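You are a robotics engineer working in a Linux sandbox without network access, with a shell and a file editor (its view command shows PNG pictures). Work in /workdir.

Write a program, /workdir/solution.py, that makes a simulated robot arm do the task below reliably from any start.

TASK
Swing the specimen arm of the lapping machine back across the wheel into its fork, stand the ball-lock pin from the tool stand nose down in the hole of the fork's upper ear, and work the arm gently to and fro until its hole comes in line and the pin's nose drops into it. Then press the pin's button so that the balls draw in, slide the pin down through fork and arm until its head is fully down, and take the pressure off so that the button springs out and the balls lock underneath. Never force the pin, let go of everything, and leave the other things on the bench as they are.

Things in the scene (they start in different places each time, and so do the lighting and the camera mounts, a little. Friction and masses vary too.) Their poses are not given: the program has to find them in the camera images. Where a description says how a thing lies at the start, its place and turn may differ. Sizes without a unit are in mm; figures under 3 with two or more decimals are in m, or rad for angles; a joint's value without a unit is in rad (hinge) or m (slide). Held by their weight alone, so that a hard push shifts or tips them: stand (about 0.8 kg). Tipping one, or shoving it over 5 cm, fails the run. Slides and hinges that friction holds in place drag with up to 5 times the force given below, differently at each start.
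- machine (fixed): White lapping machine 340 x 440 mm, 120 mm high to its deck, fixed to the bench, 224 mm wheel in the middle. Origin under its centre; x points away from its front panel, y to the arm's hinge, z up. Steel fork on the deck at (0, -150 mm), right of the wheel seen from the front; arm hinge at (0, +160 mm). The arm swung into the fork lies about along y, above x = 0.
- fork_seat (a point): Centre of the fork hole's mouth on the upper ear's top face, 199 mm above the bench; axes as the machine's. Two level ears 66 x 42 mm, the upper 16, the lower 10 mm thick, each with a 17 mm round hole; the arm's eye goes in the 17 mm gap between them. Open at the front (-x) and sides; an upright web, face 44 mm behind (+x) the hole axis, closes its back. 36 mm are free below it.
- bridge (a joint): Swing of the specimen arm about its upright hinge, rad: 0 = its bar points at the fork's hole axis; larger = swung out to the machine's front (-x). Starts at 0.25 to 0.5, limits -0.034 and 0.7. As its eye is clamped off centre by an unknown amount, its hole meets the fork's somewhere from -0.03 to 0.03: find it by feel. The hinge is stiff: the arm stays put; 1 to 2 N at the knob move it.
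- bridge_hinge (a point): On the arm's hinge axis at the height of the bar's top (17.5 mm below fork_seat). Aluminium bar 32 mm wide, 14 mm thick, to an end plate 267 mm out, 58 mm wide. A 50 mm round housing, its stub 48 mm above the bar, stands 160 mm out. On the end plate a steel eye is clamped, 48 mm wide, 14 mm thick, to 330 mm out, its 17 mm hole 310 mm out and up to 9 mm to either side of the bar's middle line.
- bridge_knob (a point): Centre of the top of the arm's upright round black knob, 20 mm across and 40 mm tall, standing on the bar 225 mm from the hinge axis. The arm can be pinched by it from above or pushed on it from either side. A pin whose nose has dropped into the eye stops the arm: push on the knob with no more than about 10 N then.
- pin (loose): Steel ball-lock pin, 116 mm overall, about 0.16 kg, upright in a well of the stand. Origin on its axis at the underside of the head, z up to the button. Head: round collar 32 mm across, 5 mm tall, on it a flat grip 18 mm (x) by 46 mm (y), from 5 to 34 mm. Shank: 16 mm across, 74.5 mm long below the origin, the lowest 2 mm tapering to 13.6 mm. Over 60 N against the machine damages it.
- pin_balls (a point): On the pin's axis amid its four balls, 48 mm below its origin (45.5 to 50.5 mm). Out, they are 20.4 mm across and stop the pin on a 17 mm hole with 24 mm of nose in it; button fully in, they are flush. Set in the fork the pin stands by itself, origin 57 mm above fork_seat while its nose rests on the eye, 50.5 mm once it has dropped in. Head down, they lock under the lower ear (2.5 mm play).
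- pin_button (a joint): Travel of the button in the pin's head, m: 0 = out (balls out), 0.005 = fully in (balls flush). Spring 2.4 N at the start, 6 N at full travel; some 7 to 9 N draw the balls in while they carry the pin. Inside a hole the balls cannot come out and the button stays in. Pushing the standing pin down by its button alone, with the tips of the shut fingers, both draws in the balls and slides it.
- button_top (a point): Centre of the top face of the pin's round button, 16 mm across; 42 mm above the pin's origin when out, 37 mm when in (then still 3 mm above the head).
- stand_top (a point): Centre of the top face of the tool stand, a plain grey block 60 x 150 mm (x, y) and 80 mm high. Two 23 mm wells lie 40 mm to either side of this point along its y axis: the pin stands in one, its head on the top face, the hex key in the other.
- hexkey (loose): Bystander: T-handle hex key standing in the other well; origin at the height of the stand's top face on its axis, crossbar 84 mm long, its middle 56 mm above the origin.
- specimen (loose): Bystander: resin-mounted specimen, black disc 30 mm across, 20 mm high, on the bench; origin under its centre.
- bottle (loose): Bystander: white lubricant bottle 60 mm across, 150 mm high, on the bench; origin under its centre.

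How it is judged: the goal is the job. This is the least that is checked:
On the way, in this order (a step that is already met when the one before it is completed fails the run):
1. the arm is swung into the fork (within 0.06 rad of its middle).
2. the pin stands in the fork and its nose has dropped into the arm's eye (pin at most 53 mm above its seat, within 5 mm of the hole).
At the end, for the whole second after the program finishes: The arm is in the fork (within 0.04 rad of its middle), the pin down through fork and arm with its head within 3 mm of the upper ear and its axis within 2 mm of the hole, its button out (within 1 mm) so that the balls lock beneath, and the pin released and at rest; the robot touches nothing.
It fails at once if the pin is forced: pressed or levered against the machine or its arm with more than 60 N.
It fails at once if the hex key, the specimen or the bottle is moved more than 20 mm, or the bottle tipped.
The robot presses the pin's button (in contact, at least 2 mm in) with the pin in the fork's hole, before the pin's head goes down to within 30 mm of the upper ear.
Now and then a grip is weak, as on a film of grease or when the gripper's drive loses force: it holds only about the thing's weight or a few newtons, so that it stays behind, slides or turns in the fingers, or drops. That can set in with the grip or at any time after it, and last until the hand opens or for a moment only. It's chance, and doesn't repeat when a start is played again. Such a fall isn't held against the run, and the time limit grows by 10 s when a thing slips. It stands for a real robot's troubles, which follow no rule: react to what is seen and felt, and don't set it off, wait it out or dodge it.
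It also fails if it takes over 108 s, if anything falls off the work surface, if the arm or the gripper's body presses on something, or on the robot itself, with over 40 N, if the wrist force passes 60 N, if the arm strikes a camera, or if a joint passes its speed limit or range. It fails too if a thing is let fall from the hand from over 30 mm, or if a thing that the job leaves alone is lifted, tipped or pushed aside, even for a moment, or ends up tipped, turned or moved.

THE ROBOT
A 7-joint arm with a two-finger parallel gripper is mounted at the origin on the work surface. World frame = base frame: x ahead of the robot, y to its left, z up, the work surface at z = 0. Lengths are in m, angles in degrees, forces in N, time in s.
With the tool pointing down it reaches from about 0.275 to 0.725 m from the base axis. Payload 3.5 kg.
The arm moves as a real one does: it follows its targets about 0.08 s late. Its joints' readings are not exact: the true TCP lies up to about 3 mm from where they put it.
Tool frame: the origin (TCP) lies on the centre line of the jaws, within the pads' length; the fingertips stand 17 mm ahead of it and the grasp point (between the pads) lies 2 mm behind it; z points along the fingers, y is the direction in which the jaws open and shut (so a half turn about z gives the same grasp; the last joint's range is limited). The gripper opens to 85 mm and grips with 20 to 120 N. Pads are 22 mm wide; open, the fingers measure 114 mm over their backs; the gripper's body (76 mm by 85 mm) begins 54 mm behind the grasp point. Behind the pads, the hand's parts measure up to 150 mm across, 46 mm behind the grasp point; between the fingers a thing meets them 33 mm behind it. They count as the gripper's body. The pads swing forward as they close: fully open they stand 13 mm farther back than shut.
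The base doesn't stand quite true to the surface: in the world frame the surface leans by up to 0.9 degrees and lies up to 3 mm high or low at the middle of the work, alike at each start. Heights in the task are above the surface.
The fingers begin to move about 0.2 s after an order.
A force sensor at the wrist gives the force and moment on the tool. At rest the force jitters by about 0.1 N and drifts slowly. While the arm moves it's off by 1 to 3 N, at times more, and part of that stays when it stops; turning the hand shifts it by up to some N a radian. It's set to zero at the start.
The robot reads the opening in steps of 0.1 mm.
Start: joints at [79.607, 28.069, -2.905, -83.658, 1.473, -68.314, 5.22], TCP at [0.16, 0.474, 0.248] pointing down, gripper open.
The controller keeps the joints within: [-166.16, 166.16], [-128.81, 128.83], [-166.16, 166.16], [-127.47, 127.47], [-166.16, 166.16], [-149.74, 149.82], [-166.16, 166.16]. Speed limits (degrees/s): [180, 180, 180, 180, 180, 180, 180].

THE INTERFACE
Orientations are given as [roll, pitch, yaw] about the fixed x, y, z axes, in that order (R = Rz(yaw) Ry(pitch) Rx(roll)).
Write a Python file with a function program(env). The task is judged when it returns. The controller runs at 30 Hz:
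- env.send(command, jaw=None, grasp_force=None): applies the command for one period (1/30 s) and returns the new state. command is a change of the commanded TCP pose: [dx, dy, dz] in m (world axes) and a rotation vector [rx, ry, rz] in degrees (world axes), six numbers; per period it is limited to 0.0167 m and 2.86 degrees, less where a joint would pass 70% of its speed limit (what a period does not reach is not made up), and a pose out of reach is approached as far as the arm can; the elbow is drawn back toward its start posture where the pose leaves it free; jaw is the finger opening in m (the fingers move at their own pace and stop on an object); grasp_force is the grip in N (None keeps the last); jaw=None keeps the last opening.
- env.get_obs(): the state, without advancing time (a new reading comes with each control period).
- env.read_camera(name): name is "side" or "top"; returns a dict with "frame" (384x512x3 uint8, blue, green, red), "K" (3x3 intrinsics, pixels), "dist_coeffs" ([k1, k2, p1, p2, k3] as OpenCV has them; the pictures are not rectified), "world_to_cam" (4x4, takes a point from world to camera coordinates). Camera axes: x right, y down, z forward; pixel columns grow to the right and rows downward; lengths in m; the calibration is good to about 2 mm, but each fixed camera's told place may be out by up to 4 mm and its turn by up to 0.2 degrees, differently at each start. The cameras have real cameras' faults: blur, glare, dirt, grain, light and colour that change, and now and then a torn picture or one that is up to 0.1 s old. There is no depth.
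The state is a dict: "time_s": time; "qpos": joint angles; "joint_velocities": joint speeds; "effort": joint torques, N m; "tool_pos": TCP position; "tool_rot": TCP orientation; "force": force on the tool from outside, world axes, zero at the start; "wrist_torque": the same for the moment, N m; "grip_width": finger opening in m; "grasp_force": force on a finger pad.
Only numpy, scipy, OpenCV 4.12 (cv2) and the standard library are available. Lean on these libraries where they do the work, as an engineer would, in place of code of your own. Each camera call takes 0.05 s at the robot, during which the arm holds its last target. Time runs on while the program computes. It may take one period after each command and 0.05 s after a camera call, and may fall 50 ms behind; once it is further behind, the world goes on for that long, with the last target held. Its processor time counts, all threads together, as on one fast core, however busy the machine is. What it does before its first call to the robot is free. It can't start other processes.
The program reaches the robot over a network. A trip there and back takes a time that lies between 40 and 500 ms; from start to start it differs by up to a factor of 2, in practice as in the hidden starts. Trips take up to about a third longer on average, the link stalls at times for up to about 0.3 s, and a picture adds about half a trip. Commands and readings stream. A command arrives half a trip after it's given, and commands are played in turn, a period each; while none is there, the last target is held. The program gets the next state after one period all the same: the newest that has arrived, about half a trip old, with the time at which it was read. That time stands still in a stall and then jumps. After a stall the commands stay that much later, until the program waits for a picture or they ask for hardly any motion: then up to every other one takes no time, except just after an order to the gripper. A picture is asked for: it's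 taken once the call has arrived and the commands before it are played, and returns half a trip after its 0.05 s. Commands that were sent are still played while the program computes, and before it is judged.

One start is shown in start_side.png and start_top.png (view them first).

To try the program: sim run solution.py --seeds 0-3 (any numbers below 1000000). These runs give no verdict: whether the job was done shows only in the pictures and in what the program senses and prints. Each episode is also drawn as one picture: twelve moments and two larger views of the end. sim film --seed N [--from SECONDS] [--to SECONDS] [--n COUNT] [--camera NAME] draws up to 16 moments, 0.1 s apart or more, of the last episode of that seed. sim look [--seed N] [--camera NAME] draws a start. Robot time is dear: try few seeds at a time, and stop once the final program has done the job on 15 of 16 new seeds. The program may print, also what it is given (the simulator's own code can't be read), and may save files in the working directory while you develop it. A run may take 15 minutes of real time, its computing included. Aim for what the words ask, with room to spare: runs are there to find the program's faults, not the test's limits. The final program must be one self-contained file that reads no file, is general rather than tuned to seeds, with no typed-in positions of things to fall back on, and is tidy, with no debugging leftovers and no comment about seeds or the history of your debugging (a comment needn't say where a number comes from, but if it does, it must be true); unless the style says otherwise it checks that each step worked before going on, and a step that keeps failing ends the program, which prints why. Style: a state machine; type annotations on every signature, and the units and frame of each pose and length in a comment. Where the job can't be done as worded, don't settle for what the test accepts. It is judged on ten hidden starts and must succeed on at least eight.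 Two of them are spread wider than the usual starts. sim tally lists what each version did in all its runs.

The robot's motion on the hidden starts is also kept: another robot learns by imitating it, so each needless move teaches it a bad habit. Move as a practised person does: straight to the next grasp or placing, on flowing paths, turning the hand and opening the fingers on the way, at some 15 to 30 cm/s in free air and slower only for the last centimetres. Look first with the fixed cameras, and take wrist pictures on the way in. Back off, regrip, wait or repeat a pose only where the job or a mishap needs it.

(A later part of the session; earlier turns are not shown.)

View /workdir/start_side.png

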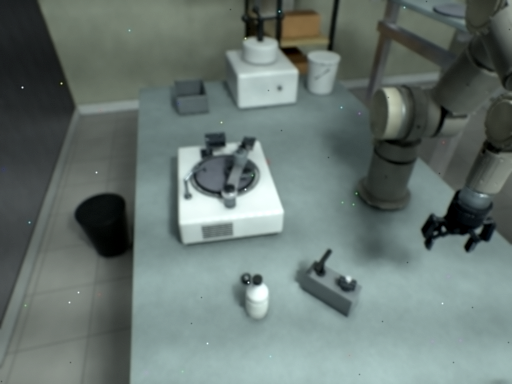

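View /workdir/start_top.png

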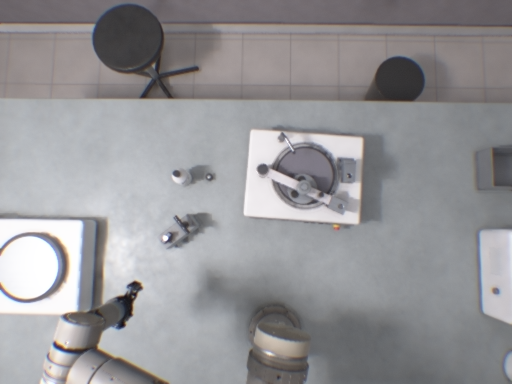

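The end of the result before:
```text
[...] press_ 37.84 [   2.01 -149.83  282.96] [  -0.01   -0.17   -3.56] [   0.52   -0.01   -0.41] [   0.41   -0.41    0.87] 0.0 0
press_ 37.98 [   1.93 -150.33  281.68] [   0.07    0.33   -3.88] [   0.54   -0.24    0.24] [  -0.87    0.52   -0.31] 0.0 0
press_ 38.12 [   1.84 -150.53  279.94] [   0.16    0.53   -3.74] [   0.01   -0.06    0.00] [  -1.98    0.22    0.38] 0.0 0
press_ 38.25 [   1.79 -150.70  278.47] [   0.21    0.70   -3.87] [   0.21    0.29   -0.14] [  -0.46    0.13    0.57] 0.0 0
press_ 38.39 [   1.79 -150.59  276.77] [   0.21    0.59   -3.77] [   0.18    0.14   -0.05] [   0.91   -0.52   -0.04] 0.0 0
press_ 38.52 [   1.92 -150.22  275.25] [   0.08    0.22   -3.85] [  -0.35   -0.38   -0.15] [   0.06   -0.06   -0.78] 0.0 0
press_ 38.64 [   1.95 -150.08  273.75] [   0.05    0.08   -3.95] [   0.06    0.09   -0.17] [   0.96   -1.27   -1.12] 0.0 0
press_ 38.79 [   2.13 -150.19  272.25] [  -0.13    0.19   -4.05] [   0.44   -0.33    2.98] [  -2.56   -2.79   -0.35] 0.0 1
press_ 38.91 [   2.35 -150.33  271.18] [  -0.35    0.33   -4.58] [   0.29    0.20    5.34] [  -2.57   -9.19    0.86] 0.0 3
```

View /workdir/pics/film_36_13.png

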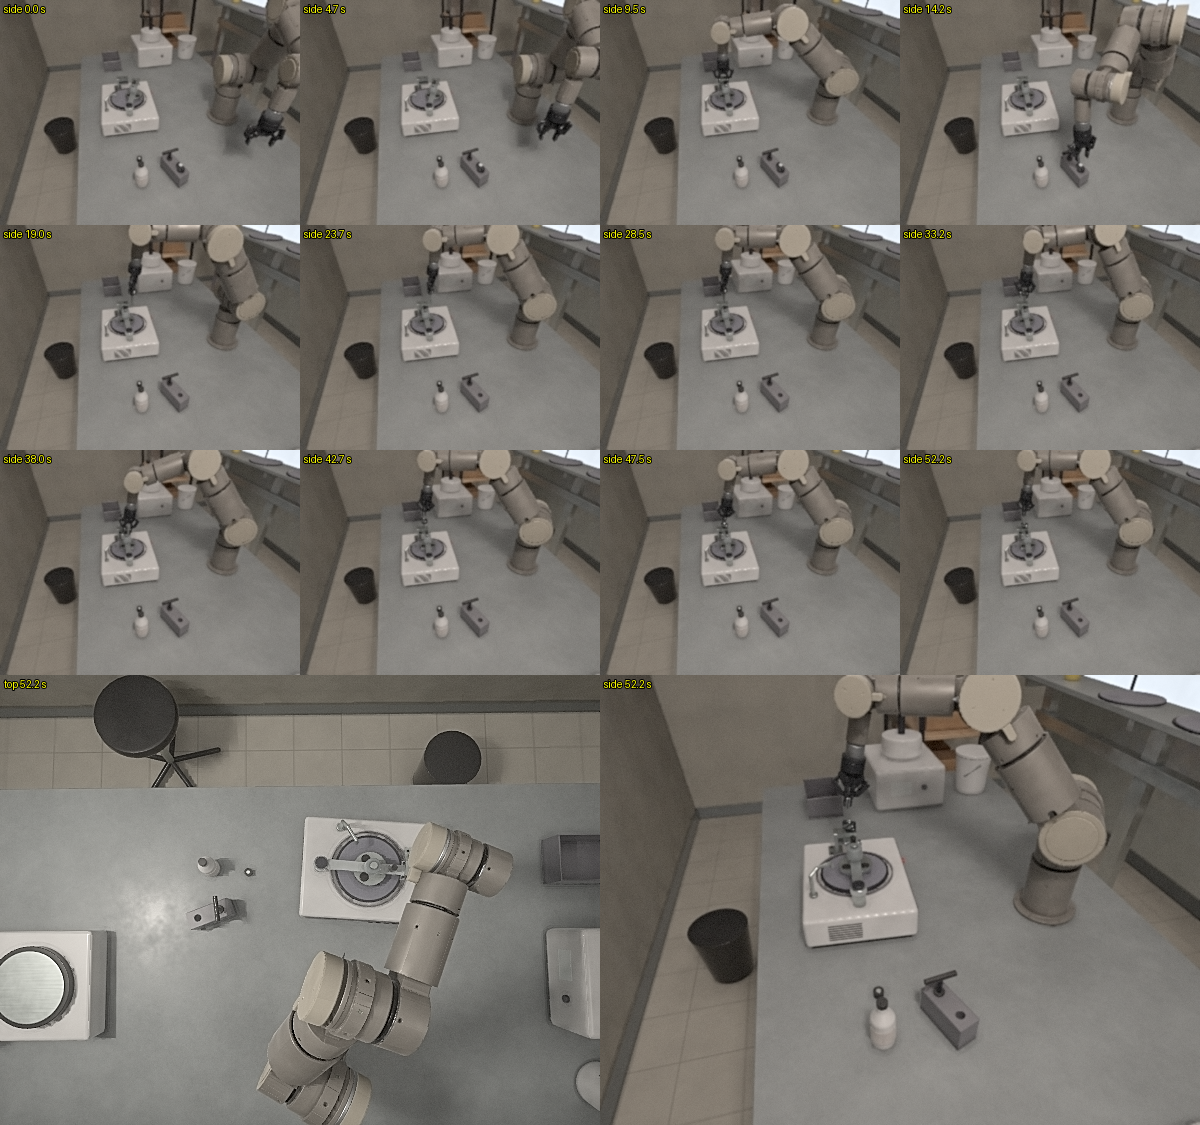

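```bash
cd /workdir; sim tally; cat > lag.py <<'E'
import pickle,sys,numpy as np
for s in sys.argv[1:]:
    L,I,_=pickle.load(open(f'data/L{s}.pkl','rb'));T=np.array([l[1] for l in L]);P=np.array([l[2]['tool_pos'] for l in L]);t=np.array([l[2]['time_s'] for l in L])
    out=[];st=0;acc=[]
    for i in range(30,len(L)):
        if t[i]==t[i-1]:st+=1;continue
        if st>=2:out.append('[%.1f stall %d]'%(t[i],st))
        st=0
        k=np.argmin(np.linalg.norm(T[i-30:i+1]-P[i],axis=1))
        if np.linalg.norm(T[i-30+k]-T[i-31+k])>.0003:acc.append(30-k)
        if len(acc)==25:out.append('%.0fs:%d'%(t[i],np.median(acc)));acc=[]
    print(s,' '.join(out))
E
python3 lag.py 13 9 23 3
```

```text
version 1, grab.py: 2 runs, on seeds 0-1; peak wrist force 0 N, highest fall 0 mm, largest shift of a thing to be left alone 0 mm
version 2, grab.py: 22 runs, on seeds 2-23; peak wrist force 0 N, highest fall 0 mm, largest shift of a thing to be left alone 0 mm
version 3, e1.py: 2 runs, on seeds 1,22; peak wrist force 61 N, highest fall 0 mm, largest shift of a thing to be left alone 0 mm
version 4, e2.py: 1 runs, on seeds 0; peak wrist force 0 N, highest fall 0 mm, largest shift of a thing to be left alone 0 mm
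version 5, exp.py: 3 runs, on seeds 3,10,23; peak wrist force 24 N, highest fall 0 mm, largest shift of a thing to be left alone 3 mm
version 6, exp.py: 6 runs, on seeds 3,9-10,13-14,23; peak wrist force 19 N, highest fall 3 mm, largest shift of a thing to be left alone 4 mm
The program as it stands hasn't run.
13 6s:11 7s:11 [6.9 stall 4] 8s:13 8s:13 11s:13 [11.7 stall 2] 12s:13 13s:13 [13.7 stall 5] 14s:13 [14.2 stall 2] 15s:15 16s:18 17s:15 [17.7 stall 2] 18s:15 [18.1 stall 2] 19s:15 20s:15 20s:15 [21.8 stall 7] [23.3 stall 4] 24s:16 [23.9 stall 5] 27s:16 [27.1 stall 3] 30s:18 31s:17 32s:15 33s:14 34s:15 [36.4 stall 4] [39.6 stall 5] 40s:15 41s:15 42s:15 43s:14 43s:14 44s:14 45s:14 46s:14 50s:11 [50.5 stall 3]
9 5s:8 6s:8 7s:8 8s:8 10s:8 11s:8 11s:8 [12.3 stall 2] 12s:10 13s:11 14s:10 15s:10 16s:11 17s:10 19s:10 [21.0 stall 2] 22s:9 25s:9 26s:9 [26.2 stall 4] 27s:12 27s:11 34s:12 35s:11 36s:12 36s:11 [36.6 stall 4] 37s:11 38s:10 39s:10 40s:10 [41.8 stall 3] 44s:12
23 5s:8 6s:9 7s:9 [7.3 stall 6] 8s:14 11s:14 12s:14 13s:14 [13.0 stall 4] 14s:14 15s:14 16s:14 17s:14 [18.0 stall 3] 18s:14 19s:14 20s:14 22s:14 25s:14 28s:15 29s:15 30s:15 31s:13 32s:13 [37.4 stall 4] 38s:14 39s:13 39s:13 [40.0 stall 6] 40s:14 [41.1 stall 2] 41s:12 [41.7 stall 4] 42s:11 43s:10 44s:10 [45.7 stall 2] 48s:13
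3 5s:7 6s:7 6s:7 7s:8 10s:8 11s:8 12s:8 13s:8 14s:9 15s:8 [15.2 stall 5] 16s:12 17s:13 17s:13 20s:13 23s:13 24s:13 27s:12 27s:17 28s:13 29s:13 34s:13 35s:13 36s:13 37s:12 [37.1 stall 5] 38s:12 38s:10 39s:10 43s:10 44s:11
```

```bash
cd /workdir; cat > pp.py <<'E'
import pickle,sys,numpy as np
np.set_printoptions(formatter={'float':'{:6.1f}'.format},linewidth=200)
for s in sys.argv[1:]:
    L,I,_=pickle.load(open(f'data/L{s}.pkl','rb'));k=[l[0] for l in L].index('carry_pin');g=L[k-1][1];print(s,np.degrees(I['S'][0][3]))
    for i in list(range(k-12,k))+list(range(k,k+50,2)):
        t,p,o=L[i]
        if o['tool_pos'][2]-g[2]<.1:print(' ',t[:4],(o['tool_pos']-g)*1e3,o['tool_rot'],o['force'],o['wrist_torque']*100,'%.1f %.0f'%(o['grip_width']*1e3,o['grasp_force']))
E
python3 pp.py 3 23 10 14 13 9
```

```text
3 20.42612455458206
  take [  -0.7   -0.6   -0.2] [-179.9    0.9  110.4] [  -0.7   -0.1   -0.2] [   0.5    1.4    1.9] 42.0 0
  take [  -0.8   -0.8   -0.2] [-179.9    0.9  110.4] [  -0.6   -0.3   -0.4] [  -2.9    1.1    2.3] 41.4 0
  take [  -0.7   -0.6   -0.2] [-179.9    0.8  110.4] [  -0.1   -0.0   -0.7] [  -0.3    0.1    1.3] 36.1 0
  take [  -0.5   -0.4   -0.1] [-179.9    0.8  110.4] [   0.1    0.1   -0.9] [  -1.7    0.3   -1.2] 31.2 0
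  take [  -0.3   -0.2   -0.1] [-180.0    0.8  110.4] [   0.3   -0.0   -0.5] [  -0.1   -0.5    0.6] 26.2 0
  take [  -0.2   -0.1   -0.0] [-180.0    0.8  110.4] [   0.0    0.1   -0.6] [  -0.9    0.2    1.3] 21.2 0
  take [  -0.2   -0.1   -0.0] [-180.0    0.8  110.4] [   0.0    0.1   -0.6] [  -0.9    0.2    1.3] 21.2 0
  take [   0.1    0.1    0.1] [ 180.0    0.8  110.4] [  -0.2   -0.4   -0.4] [  -0.4    0.2    0.6] 17.5 27
  take [   0.1    0.2    0.1] [ 180.0    0.8  110.4] [  -0.9   -0.5    2.1] [ -12.9   20.0    1.0] 17.5 28
  take [   0.1    0.2    0.1] [ 180.0    0.8  110.4] [  -0.7   -0.4    1.2] [  -5.3   16.1    0.3] 17.5 28
  take [   0.1    0.2    0.1] [ 180.0    0.8  110.4] [  -0.9   -0.5    2.0] [  -9.5   21.5    0.5] 17.5 28
  take [   0.1    0.2    0.1] [ 180.0    0.8  110.4] [  -0.6   -0.3    1.7] [  -3.1   12.6    0.4] 17.5 28
  carr [   0.1    0.2    0.1] [ 180.0    0.8  110.4] [  -0.6   -0.3    2.2] [  -3.1   13.0    0.2] 17.5 28
  carr [   0.1    0.2    0.1] [ 180.0    0.8  110.4] [  -0.6   -0.3    2.0] [  -5.5   11.7    0.7] 17.5 28
  carr [   0.1    0.2    0.1] [ 180.0    0.8  110.4] [  -0.5   -0.3    2.5] [  -2.6   10.6   -0.8] 17.5 28
  carr [   0.1    0.2    0.1] [ 180.0    0.8  110.4] [  -0.5   -0.2    2.4] [  -3.4    9.8   -0.0] 17.5 28
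  carr [  -0.3   -0.1    0.2] [-179.9    0.8  110.4] [   0.5   -0.0   -2.4] [   3.5   -1.3   -1.1] 17.5 27
  carr [  -1.0   -0.7    1.5] [-179.7    0.9  110.4] [   0.3    0.4   -5.0] [  14.6  -30.8    1.1] 17.5 27
  carr [  -1.5   -1.2    7.7] [-179.6    1.0  110.4] [   0.3   -1.0   -4.9] [   7.2  -18.4   -0.2] 17.5 27
  carr [  -1.4   -1.0   14.5] [-179.7    0.9  110.4] [  -0.6   -1.2   -3.2] [  -0.8   -1.4    0.5] 17.5 27
  carr [  -1.1   -0.5   27.5] [-179.8    0.9  110.4] [  -0.5   -1.2   -1.9] [   1.7   -1.5   -0.4] 17.5 27
  carr [  -1.2   -0.4   37.7] [-179.8    0.9  110.4] [  -0.7   -2.0   -0.7] [   0.5    0.0    0.5] 17.5 27
  carr [  -1.0    0.1   57.2] [-179.8    0.9  110.4] [  -1.7   -2.7   -1.6] [  -2.3    1.8    0.3] 17.5 27
  carr [  -0.3    1.0   72.0] [ 180.0    0.8  110.4] [  -1.1    0.1   -1.2] [   0.8   -1.3   -0.7] 17.5 27
  carr [  -0.1    1.5   85.7] [ 179.9    0.7  110.4] [  -2.2    1.5   -1.0] [   2.9   -1.6   -0.4] 17.5 27
  carr [  -0.3    1.2   89.9] [ 179.9    0.7  110.4] [  -2.6    0.9   -1.3] [   5.4   -1.5    0.6] 17.5 27
23 5.791462815745222
  take [  -0.0   -0.1    0.2] [ 179.8  -11.2   95.8] [  -0.2    1.1    0.7] [ -20.2   -1.1   -4.4] 42.0 0
  take [  -0.1   -0.1    0.2] [ 179.8  -11.2   95.8] [  -0.2    0.8    0.5] [ -18.4   -0.2   -4.2] 40.6 0
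  take [  -0.2   -0.1    0.1] [ 179.8  -11.2   95.8] [  -0.1    0.9    0.5] [ -21.0   -1.0   -3.6] 38.4 0
  take [  -0.3   -0.1    0.0] [ 179.8  -11.2   95.8] [  -0.0    0.7   -0.1] [ -20.5   -3.1   -3.9] 33.7 0
  take [  -0.4   -0.2   -0.1] [ 179.8  -11.2   95.8] [  -0.5    0.8   -0.1] [ -20.1   -1.8   -1.4] 28.7 0
  take [  -0.5   -0.2   -0.2] [ 179.9  -11.2   95.8] [  -0.1    0.8   -0.0] [ -19.3   -2.3   -2.9] 23.7 0
  take [  -0.4   -0.3   -0.3] [ 179.8  -11.2   95.8] [   1.6    0.8    0.9] [  -7.3  -28.2   -8.1] 18.7 1
  take [  -0.3   -0.2   -0.2] [ 179.8  -11.2   95.8] [   1.4    1.6   -0.8] [ -15.4  -14.5   -4.6] 17.5 26
  take [  -0.4   -0.3   -0.2] [ 179.8  -11.2   95.8] [   0.3    0.8   -0.3] [ -24.0   -2.7   -1.2] 17.5 26
  take [  -0.3   -0.2   -0.2] [ 179.8  -11.2   95.8] [  -0.1    0.1    1.5] [ -28.3    4.5   -1.7] 17.5 27
  take [  -0.3   -0.2   -0.2] [ 179.8  -11.2   95.8] [  -0.2    0.0    1.1] [ -27.5    6.5   -0.1] 17.5 27
  take [  -0.2   -0.2   -0.2] [ 179.8  -11.2   95.8] [  -0.3   -0.3    1.6] [ -26.6    7.9   -2.0] 17.5 27
  carr [  -0.2   -0.1   -0.2] [ 179.8  -11.2   95.8] [  -0.2   -0.0    0.8] [ -28.4    5.1    1.2] 17.5 27
  carr [  -0.1    0.0   -0.2] [ 179.8  -11.2   95.8] [  -0.2    0.2    0.8] [ -27.3    5.3   -0.0] 17.5 27
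  carr [  -0.0    0.1   -0.2] [ 179.8  -11.2   95.8] [  -0.1    0.2    0.5] [ -26.7    4.0   -1.5] 17.5 27
  carr [  -0.0    0.1   -0.2] [ 179.8  -11.2   95.8] [   0.1    0.3    0.0] [ -26.6    0.3   -1.8] 17.5 27
  carr [  -0.1    0.1   -0.2] [ 179.8  -11.2   95.8] [   0.4    0.6   -0.6] [ -21.4   -5.9   -2.1] 17.5 27
  carr [  -0.1    0.1   -0.2] [ 179.8  -11.2   95.8] [   0.3    0.6   -0.8] [ -24.0   -2.8   -2.8] 17.5 27
  carr [  -0.1    0.1   -0.2] [ 179.8  -11.2   95.8] [   0.1    0.7   -0.8] [ -23.1   -3.2   -1.7] 17.5 26
  carr [  -0.3   -0.0   -0.2] [ 179.9  -11.2   95.8] [  -0.1    0.7   -1.1] [ -25.0   -4.2   -2.9] 17.5 26
  carr [  -0.7   -0.3    0.2] [ 180.0  -11.1   95.8] [   0.7    1.5   -1.5] [ -20.9  -27.4   -7.6] 17.5 26
  carr [  -1.4   -1.2    7.9] [-179.9  -11.0   95.7] [  -0.6    1.1   -3.2] [ -27.1  -25.7   -5.9] 17.5 26
  carr [  -1.1   -1.3   15.3] [-179.9  -11.0   95.7] [  -1.7    1.6   -2.7] [ -25.2   -3.9   -3.1] 17.5 26
  carr [  -0.4   -1.2   27.7] [ 180.0  -11.0   95.7] [  -1.5    0.7   -0.6] [ -23.1   -3.0   -1.8] 17.5 26
  carr [  -0.6   -0.5   43.8] [ 179.9  -11.1   95.7] [  -1.1    2.3   -2.1] [ -27.3   -2.6   -2.8] 17.5 26
  carr [  -1.0    0.7   57.7] [ 179.9  -11.2   95.8] [   0.1    0.3    0.3] [ -25.9   -0.1   -0.2] 17.5 26
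  carr [  -0.7    2.4   75.4] [ 179.7  -11.3   95.8] [  -1.6    2.0    0.2] [ -21.5   -1.5   -3.1] 17.5 26
  carr [  -0.5    2.5   85.2] [ 179.6  -11.4   95.8] [  -0.0    0.9   -1.4] [ -21.3   -2.8   -3.0] 17.5 26
  carr [  -0.8    2.0   90.9] [ 179.7  -11.3   95.9] [   0.7    1.0   -1.0] [ -19.0   -8.2   -3.3] 17.5 26
  carr [  -1.8    0.6   94.1] [ 179.8  -11.3   95.9] [   0.7    0.9   -1.6] [ -18.1   -2.6   -3.9] 17.5 26
10 39.97466995719744
  take [  -0.2   -0.2   -0.8] [ 179.6  -10.8  -50.0] [   0.6    0.1   -0.2] [  12.5   10.0   -0.1] 42.0 0
  take [  -0.3   -0.3   -0.9] [ 179.6  -10.8  -50.0] [   0.7   -0.2   -0.2] [  11.8   12.7   -0.3] 39.6 0
  take [  -0.3   -0.3   -0.9] [ 179.6  -10.8  -50.0] [   0.7   -0.1   -0.2] [  11.4   10.6   -0.5] 36.1 0
  take [  -0.2   -0.3   -0.8] [ 179.6  -10.8  -50.0] [   1.0   -0.1   -0.3] [  11.5    9.6   -1.2] 32.5 0
  take [  -0.2   -0.2   -0.6] [ 179.6  -10.8  -50.0] [   1.3   -0.0   -0.2] [  10.0   10.6    0.4] 27.5 0
  take [  -0.1   -0.2   -0.5] [ 179.7  -10.8  -50.0] [   1.1   -0.1   -0.3] [  12.7   11.0   -0.2] 23.7 0
  take [  -0.1   -0.2   -0.5] [ 179.7  -10.8  -50.0] [   1.2   -0.1   -0.1] [  12.7    9.8    0.1] 22.5 0
  take [  -0.0   -0.1   -0.4] [ 179.7  -10.8  -50.0] [   0.2    0.6    3.8] [   3.5   12.0   -1.5] 17.6 16
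  take [  -0.0   -0.0   -0.2] [ 179.7  -10.8  -50.0] [   0.9    0.0   -1.5] [  17.6   11.4    1.7] 17.5 27
  take [  -0.2   -0.0   -0.3] [ 179.7  -10.7  -50.0] [   0.6   -0.2   -1.4] [  18.2   14.8    2.2] 17.5 27
  take [  -0.2   -0.1   -0.3] [ 179.7  -10.7  -50.0] [   0.6   -0.4   -1.5] [  15.1   15.3    0.4] 17.5 27
  take [  -0.2   -0.0   -0.3] [ 179.7  -10.7  -50.0] [   0.5   -0.2   -1.5] [  17.5   16.0    1.0] 17.5 27
  carr [  -0.2   -0.0   -0.2] [ 179.7  -10.7  -50.0] [   0.6   -0.4   -1.7] [  17.0   14.3   -0.6] 17.5 27
  carr [  -0.1   -0.0   -0.2] [ 179.7  -10.7  -50.0] [   0.6   -0.3   -1.7] [  15.4   13.6   -0.5] 17.5 27
  carr [  -0.1   -0.0   -0.1] [ 179.7  -10.7  -50.0] [   0.6   -0.3   -1.7] [  16.2   13.9   -0.5] 17.5 27
  carr [  -0.1   -0.0   -0.1] [ 179.7  -10.8  -50.0] [   0.6   -0.2   -1.7] [  16.7   14.1   -0.9] 17.5 27
  carr [  -0.0    0.0   -0.0] [ 179.7  -10.7  -50.0] [   0.5   -0.2   -1.7] [  15.4   12.7    0.3] 17.5 27
  carr [  -0.0    0.0   -0.0] [ 179.7  -10.8  -50.0] [   0.6   -0.1   -1.7] [  16.4   14.4   -0.5] 17.5 27
  carr [  -0.0    0.0   -0.0] [ 179.7  -10.7  -50.0] [   0.6   -0.1   -1.8] [  16.4   14.3   -0.5] 17.5 27
  carr [  -0.0   -0.0   -0.0] [ 179.7  -10.8  -50.0] [   0.7   -0.1   -1.9] [  16.4   14.1    0.7] 17.5 27
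  carr [   0.1    0.2    0.9] [ 179.7  -10.7  -50.0] [   1.1    0.2   -2.1] [  22.0   11.2    1.5] 17.5 27
  carr [  -0.6   -0.4    3.2] [ 179.6  -10.8  -50.0] [   0.6    1.2   -1.5] [  20.9   11.8    0.3] 17.5 27
  carr [  -1.5   -1.4    8.9] [ 179.5  -10.8  -50.0] [   0.5    1.0   -2.2] [  32.6   -0.0    1.2] 17.5 27
  carr [  -1.4   -1.4   16.7] [ 179.5  -10.8  -50.0] [   0.1    1.7   -2.0] [  23.1    8.0    0.6] 17.5 27
  carr [  -1.2   -0.9   31.2] [ 179.5  -10.7  -50.1] [   1.2   -0.2   -1.6] [  16.8   15.8   -1.6] 17.5 27
  carr [  -1.4   -0.6   45.3] [ 179.5  -10.7  -50.1] [   0.7   -1.4   -3.1] [  14.5   15.7   -0.8] 17.5 27
  carr [  -1.1    0.3   61.1] [ 179.6  -10.7  -50.1] [   0.2    0.9   -1.5] [  16.1   13.7   -0.7] 17.5 27
  carr [  -0.4    0.8   75.0] [ 179.8  -10.7  -50.1] [   0.7    1.4   -1.2] [  18.1   10.8   -0.4] 17.5 27
  carr [  -0.0    0.6   85.6] [ 179.9  -10.7  -50.1] [  -0.4    0.2    0.8] [  16.1   11.1   -0.8] 17.5 27
  carr [  -0.3   -0.1   92.7] [ 179.9  -10.7  -50.1] [   0.8    1.0   -0.8] [  23.7   16.2    1.7] 17.5 27
14 213.60531755279172
  take [  -0.0    0.0    0.1] [-179.8  -11.2  123.5] [   0.1   -0.1    0.1] [ -17.2  -12.2   -0.1] 42.0 0
  take [  -0.1    0.0    0.1] [-179.8  -11.2  123.5] [   0.1    0.1    0.2] [ -15.8  -10.8   -0.7] 42.0 0
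  take [  -0.3   -0.0   -0.0] [-179.8  -11.2  123.5] [   0.4   -0.1    0.2] [ -15.6  -10.4   -1.2] 34.9 0
  take [  -0.4   -0.0   -0.1] [-179.8  -11.2  123.5] [   0.4   -0.2    0.1] [ -16.2  -10.9   -1.3] 31.2 0
  take [  -0.4   -0.0   -0.1] [-179.8  -11.2  123.5] [   0.4   -0.2    0.1] [ -16.2  -10.9   -1.3] 31.2 0
  take [  -0.4   -0.1   -0.2] [-179.7  -11.2  123.5] [   0.3   -0.1    0.4] [ -15.9  -10.4    0.7] 26.2 0
  take [  -0.5   -0.1   -0.3] [-179.7  -11.2  123.5] [   0.0   -0.0    0.2] [ -12.6  -16.4   -1.1] 21.2 0
  take [  -0.3   -0.1   -0.2] [-179.8  -11.2  123.5] [   2.0    0.9   -1.7] [  -5.7  -40.9   -4.5] 17.5 26
  take [  -0.4   -0.1   -0.2] [-179.7  -11.2  123.5] [   0.4    0.3    4.6] [   2.3  -12.6   -1.5] 17.5 27
  take [  -0.3   -0.1   -0.2] [-179.8  -11.2  123.5] [   0.4    0.3   -0.6] [ -12.4  -26.6   -0.2] 17.5 27
  take [  -0.3   -0.0   -0.2] [-179.8  -11.2  123.5] [  -0.0   -0.2    1.5] [ -16.4   -7.9    1.5] 17.5 27
  take [  -0.2    0.0   -0.2] [-179.8  -11.2  123.5] [  -0.3   -0.1    1.4] [ -18.8   -7.2    0.2] 17.5 27
  carr [  -0.2    0.0   -0.2] [-179.8  -11.2  123.5] [  -0.2   -0.1    0.6] [ -19.5   -7.6    1.5] 17.5 27
  carr [  -0.1    0.1   -0.2] [-179.8  -11.2  123.5] [  -0.2   -0.0    0.4] [ -21.6   -5.5    1.1] 17.5 27
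  carr [  -0.1    0.1   -0.2] [-179.8  -11.2  123.5] [  -0.4    0.0    0.2] [ -23.2   -6.5    0.6] 17.5 27
  carr [  -0.0    0.2   -0.2] [-179.8  -11.2  123.5] [  -0.5   -0.0    0.2] [ -23.8   -6.3    0.4] 17.5 27
  carr [  -0.0    0.2   -0.2] [-179.8  -11.2  123.5] [  -0.4    0.1   -0.0] [ -22.0   -6.8   -0.1] 17.5 27
  carr [  -0.0    0.2   -0.2] [-179.8  -11.2  123.5] [  -0.4    0.1   -0.0] [ -22.0   -6.8   -0.1] 17.5 27
  carr [  -0.0    0.2   -0.2] [-179.8  -11.2  123.5] [  -0.4    0.1   -0.0] [ -22.0   -6.8   -0.1] 17.5 27
  carr [  -1.1   -1.5    3.8] [-179.4  -11.2  123.5] [  -0.4    0.8   -3.9] [ -12.1  -20.8   -0.4] 17.5 26
  carr [   0.5   -0.9    9.3] [-179.7  -11.1  123.5] [  -0.0    0.9   -0.6] [ -13.6   -9.7   -1.4] 17.5 26
  carr [   0.5   -0.4   10.9] [-179.8  -11.2  123.4] [   0.9   -0.2   -2.6] [ -19.1  -22.9   -1.7] 17.5 26
  carr [  -1.1   -0.9   12.1] [-179.5  -11.2  123.4] [  -0.4   -0.2   -5.1] [ -26.6  -14.5   -0.7] 17.5 26
  carr [  -2.4   -0.8   19.3] [-179.3  -11.3  123.5] [   0.1    1.8   -3.9] [ -17.3  -32.0   -1.5] 17.5 26
  carr [  -1.3    0.6   38.2] [-179.6  -11.3  123.5] [   1.7    2.1   -2.1] [ -20.3  -14.5    0.5] 17.5 26
  carr [  -0.4    1.0   52.2] [-179.8  -11.3  123.5] [   0.8   -0.4   -1.6] [ -24.0  -14.0   -1.8] 17.5 26
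  carr [  -0.3    1.2   62.2] [-179.8  -11.3  123.5] [  -0.4    0.2   -1.5] [ -23.3  -15.1   -1.5] 17.5 26
  carr [  -0.6    1.3   69.8] [-179.8  -11.3  123.5] [  -0.6   -0.3   -0.5] [ -22.3  -13.3    0.7] 17.5 26
  carr [  -0.7    1.4   77.6] [-179.8  -11.3  123.5] [   0.5   -0.8   -0.8] [ -20.9  -13.3    0.1] 17.5 26
  carr [  -0.6    1.5   85.4] [-179.8  -11.3  123.5] [  -0.2   -0.2   -1.1] [ -19.1  -16.3   -2.2] 17.5 26
  carr [  -0.9    1.4   88.7] [-179.8  -11.3  123.5] [  -0.5    0.4   -1.3] [ -17.2  -19.3   -2.9] 17.5 26
  carr [  -2.1    0.3   93.8] [-179.9  -11.3  123.6] [   0.3    0.7   -1.9] [ -19.4  -20.0   -0.2] 17.5 26
13 193.98392866204827
  take [  -0.2   -0.1    0.1] [ 179.9   -9.2  103.9] [   0.4   -0.2    0.2] [ -15.4   -4.1    0.7] 42.0 0
  take [  -0.3   -0.2    0.0] [ 179.9   -9.2  103.9] [   0.3   -0.4    0.2] [ -15.7   -4.9   -0.4] 40.6 0
  take [  -0.4   -0.3   -0.1] [ 180.0   -9.2  103.9] [   0.1   -0.3    0.3] [ -15.8   -4.6    0.6] 37.2 0
  take [  -0.4   -0.3   -0.1] [ 180.0   -9.2  103.9] [   0.4   -0.3    0.0] [ -16.7   -5.4    0.7] 33.7 0
  take [  -0.6   -0.4   -0.3] [ 180.0   -9.2  103.9] [   0.7    0.1    0.2] [ -16.4   -3.4    0.8] 28.7 0
  take [  -0.7   -0.5   -0.4] [ 180.0   -9.2  103.9] [   0.3   -0.1    0.3] [ -17.4   -2.4    0.6] 25.0 0
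  take [  -0.5   -0.5   -0.4] [ 180.0   -9.2  103.9] [   1.4   -0.6   -0.1] [ -20.4  -21.0   -0.9] 20.0 0
  take [  -0.2   -0.3   -0.2] [ 179.9   -9.2  103.9] [   1.4    0.6   -1.0] [ -14.0  -26.6   -1.0] 17.5 27
  take [  -0.1   -0.3   -0.2] [ 179.9   -9.2  103.9] [   1.4    0.3   -1.1] [ -20.0  -15.4   -0.3] 17.5 27
  take [  -0.2   -0.2   -0.3] [ 179.9   -9.2  103.9] [   0.5   -1.1    3.2] [ -30.4    5.8    3.5] 17.5 27
  take [  -0.1   -0.1   -0.2] [ 179.9   -9.2  103.9] [   0.7   -0.0   -1.1] [ -22.7   -7.4    2.0] 17.5 27
  take [  -0.1   -0.0   -0.3] [ 179.9   -9.2  103.9] [   0.8   -0.6    0.6] [ -30.9   -1.9    3.1] 17.5 27
  carr [  -0.1    0.0   -0.3] [ 179.9   -9.2  103.9] [   1.0    0.1   -1.2] [ -23.0   -9.4    3.6] 17.5 27
  carr [  -0.1    0.0   -0.3] [ 179.9   -9.2  103.9] [   1.1    0.1   -1.2] [ -21.8  -13.4    1.0] 17.5 27
  carr [  -0.1    0.0   -0.2] [ 179.9   -9.2  103.9] [   0.9   -0.2   -1.5] [ -22.1  -11.9    0.1] 17.5 27
  carr [  -0.1    0.0   -0.2] [ 179.9   -9.2  103.9] [   0.9   -0.2   -1.6] [ -23.2  -12.1    0.3] 17.5 27
  carr [  -0.1    0.0   -0.2] [ 179.9   -9.2  103.9] [   0.8   -0.1   -1.5] [ -22.3  -11.3    1.1] 17.5 27
  carr [  -0.1    0.0   -0.1] [ 179.9   -9.2  103.9] [   1.0   -0.1   -1.7] [ -22.3  -10.1    1.0] 17.5 27
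  carr [  -0.1    0.0   -0.1] [ 179.9   -9.2  103.9] [   0.9   -0.1   -1.5] [ -22.3  -10.7    1.4] 17.5 27
  carr [  -0.2   -0.0    0.0] [ 180.0   -9.2  103.9] [   1.2    0.0   -1.9] [ -19.4  -17.0    0.2] 17.5 27
  carr [  -0.6   -0.4    0.8] [-179.9   -9.1  103.9] [   2.2    0.9   -3.7] [  -4.1  -56.6   -5.6] 17.5 27
  carr [  -1.3   -0.9    3.9] [-179.8   -9.1  103.9] [   1.8    0.7   -2.8] [ -15.3  -32.2   -0.2] 17.5 27
  carr [  -1.3   -0.7   12.9] [-179.8   -9.1  103.9] [   1.4    0.0   -2.4] [ -15.2  -27.7   -0.3] 17.5 27
  carr [  -1.1   -0.6   19.8] [-179.8   -9.1  103.9] [   1.5   -1.1   -2.6] [ -18.1   -9.4    0.7] 17.5 27
  carr [  -0.7   -0.7   31.0] [-179.9   -9.1  103.9] [   0.3   -0.1   -3.3] [ -19.1   -5.8    0.7] 17.5 27
  carr [  -0.3   -0.9   53.6] [-180.0   -9.0  103.9] [  -0.7   -1.0   -3.0] [ -26.1   -7.2    1.0] 17.5 27
  carr [  -0.2    0.3   65.4] [ 179.9   -9.1  103.9] [   0.6    0.3   -1.8] [ -19.0   -5.4    1.6] 17.5 27
  carr [  -0.2    1.7   79.6] [ 179.8   -9.3  104.0] [  -0.8    0.3   -1.7] [ -16.0   -4.4   -0.1] 17.5 27
  carr [  -0.4    1.9   88.2] [ 179.8   -9.3  104.0] [   0.6    0.8   -1.6] [ -16.1   -7.0    1.2] 17.5 27
  carr [  -1.1    0.6   94.3] [ 179.9   -9.2  104.0] [   0.4    0.6   -1.5] [ -14.4   -4.4    2.2] 17.5 27
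  carr [  -1.5   -1.6   98.6] [-179.9   -9.2  104.0] [   0.4    0.1   -3.0] [ -15.8   -2.0    2.6] 17.5 27
9 14.303324720807776
  take [  -0.0    0.0    0.2] [ 179.9    0.8  104.3] [   0.2   -0.3   -0.1] [   1.6    0.4   -1.1] 42.0 0
  take [  -0.1    0.0    0.2] [ 179.9    0.8  104.3] [  -0.0   -0.5   -0.3] [   2.3    0.0    0.3] 42.0 0
  take [  -0.2   -0.1    0.2] [ 179.9    0.8  104.3] [  -0.1   -0.1   -0.5] [  -0.3   -2.0    0.2] 38.4 0
  take [  -0.2   -0.1    0.1] [ 179.9    0.8  104.3] [  -0.2   -0.0   -0.6] [   0.1    0.3   -0.3] 36.1 0
  take [  -0.3   -0.2    0.1] [ 180.0    0.8  104.3] [  -0.1    0.3   -0.8] [   0.7   -0.3   -0.2] 32.5 0
  take [  -0.3   -0.2    0.1] [ 180.0    0.8  104.3] [  -0.1    0.3   -0.8] [   0.7   -0.3   -0.2] 32.5 0
  take [  -0.3   -0.2    0.1] [ 180.0    0.8  104.3] [  -0.1    0.3   -0.8] [   0.7   -0.3   -0.2] 32.5 0
  take [  -0.6   -0.5   -0.2] [ 180.0    0.8  104.3] [   0.2   -0.4    0.0] [   3.1   -1.7   -0.3] 17.5 27
  take [  -0.6   -0.5   -0.2] [ 180.0    0.8  104.3] [  -0.5   -0.1    3.8] [  -2.7   22.1    0.2] 17.5 27
  take [  -0.5   -0.4   -0.2] [ 180.0    0.8  104.3] [  -0.4   -0.1    1.6] [  -7.6   16.4    1.2] 17.5 27
  take [  -0.5   -0.4   -0.2] [ 180.0    0.8  104.2] [  -0.5   -0.2    1.6] [ -11.8   18.9   -0.1] 17.5 27
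  take [  -0.4   -0.3   -0.2] [ 180.0    0.8  104.2] [  -0.5   -0.0    1.6] [ -10.2   19.9   -0.0] 17.5 27
  carr [  -0.3   -0.3   -0.2] [ 180.0    0.8  104.3] [  -0.6   -0.4    1.2] [ -13.6   15.5   -1.4] 17.5 27
  carr [  -0.3   -0.2   -0.2] [ 180.0    0.8  104.3] [  -0.4   -0.3    1.2] [ -12.8   14.4   -0.1] 17.5 27
  carr [  -0.2   -0.1   -0.2] [ 179.9    0.8  104.2] [  -0.3   -0.5    0.5] [ -10.1   13.0    1.3] 17.5 27
  carr [  -0.1   -0.1   -0.2] [ 179.9    0.8  104.2] [  -0.2   -0.4    0.5] [ -10.1   12.5    0.4] 17.5 27
  carr [  -0.0    0.1   -0.2] [ 179.9    0.8  104.2] [  -0.1   -0.3    0.1] [  -9.6    8.0   -0.3] 17.5 27
  carr [  -0.2    0.1   -0.0] [ 180.0    0.8  104.2] [   0.3   -0.1   -2.5] [   2.1   -1.3    0.6] 17.5 26
  carr [  -1.1   -0.5    0.9] [-179.8    0.9  104.3] [  -0.7    0.0   -3.5] [   0.7   -0.8   -1.2] 17.5 26
  carr [  -1.4   -0.8    7.4] [-179.8    0.9  104.3] [   0.2    0.1   -3.5] [   9.7  -21.2   -0.2] 17.5 26
  carr [  -1.1   -0.5   17.1] [-179.8    0.9  104.2] [  -0.1    0.1   -2.5] [   1.4   -0.2   -0.4] 17.5 26
  carr [  -0.8   -0.4   26.1] [-179.9    0.9  104.2] [   0.2    0.5   -2.0] [   2.6   -1.6    0.6] 17.5 26
  carr [  -0.4   -0.8   41.8] [-180.0    1.0  104.2] [  -1.0    1.5   -2.7] [   1.1   -2.0    0.5] 17.5 26
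  carr [  -0.2   -0.4   59.9] [ 179.9    0.9  104.2] [  -1.8   -1.3   -0.7] [  -4.6    0.2    0.6] 17.5 26
  carr [   0.0    0.8   73.1] [ 179.8    0.9  104.2] [  -1.4   -1.5   -0.1] [   3.2    0.0   -0.6] 17.5 26
  carr [   0.2    1.6   84.8] [ 179.7    0.8  104.2] [   0.6    0.1    0.4] [   4.0   -2.1   -0.5] 17.5 26
  carr [  -0.2    1.1   92.6] [ 179.8    0.8  104.3] [  -0.2   -0.4   -2.6] [   8.5   -1.0   -1.9] 17.5 26
```

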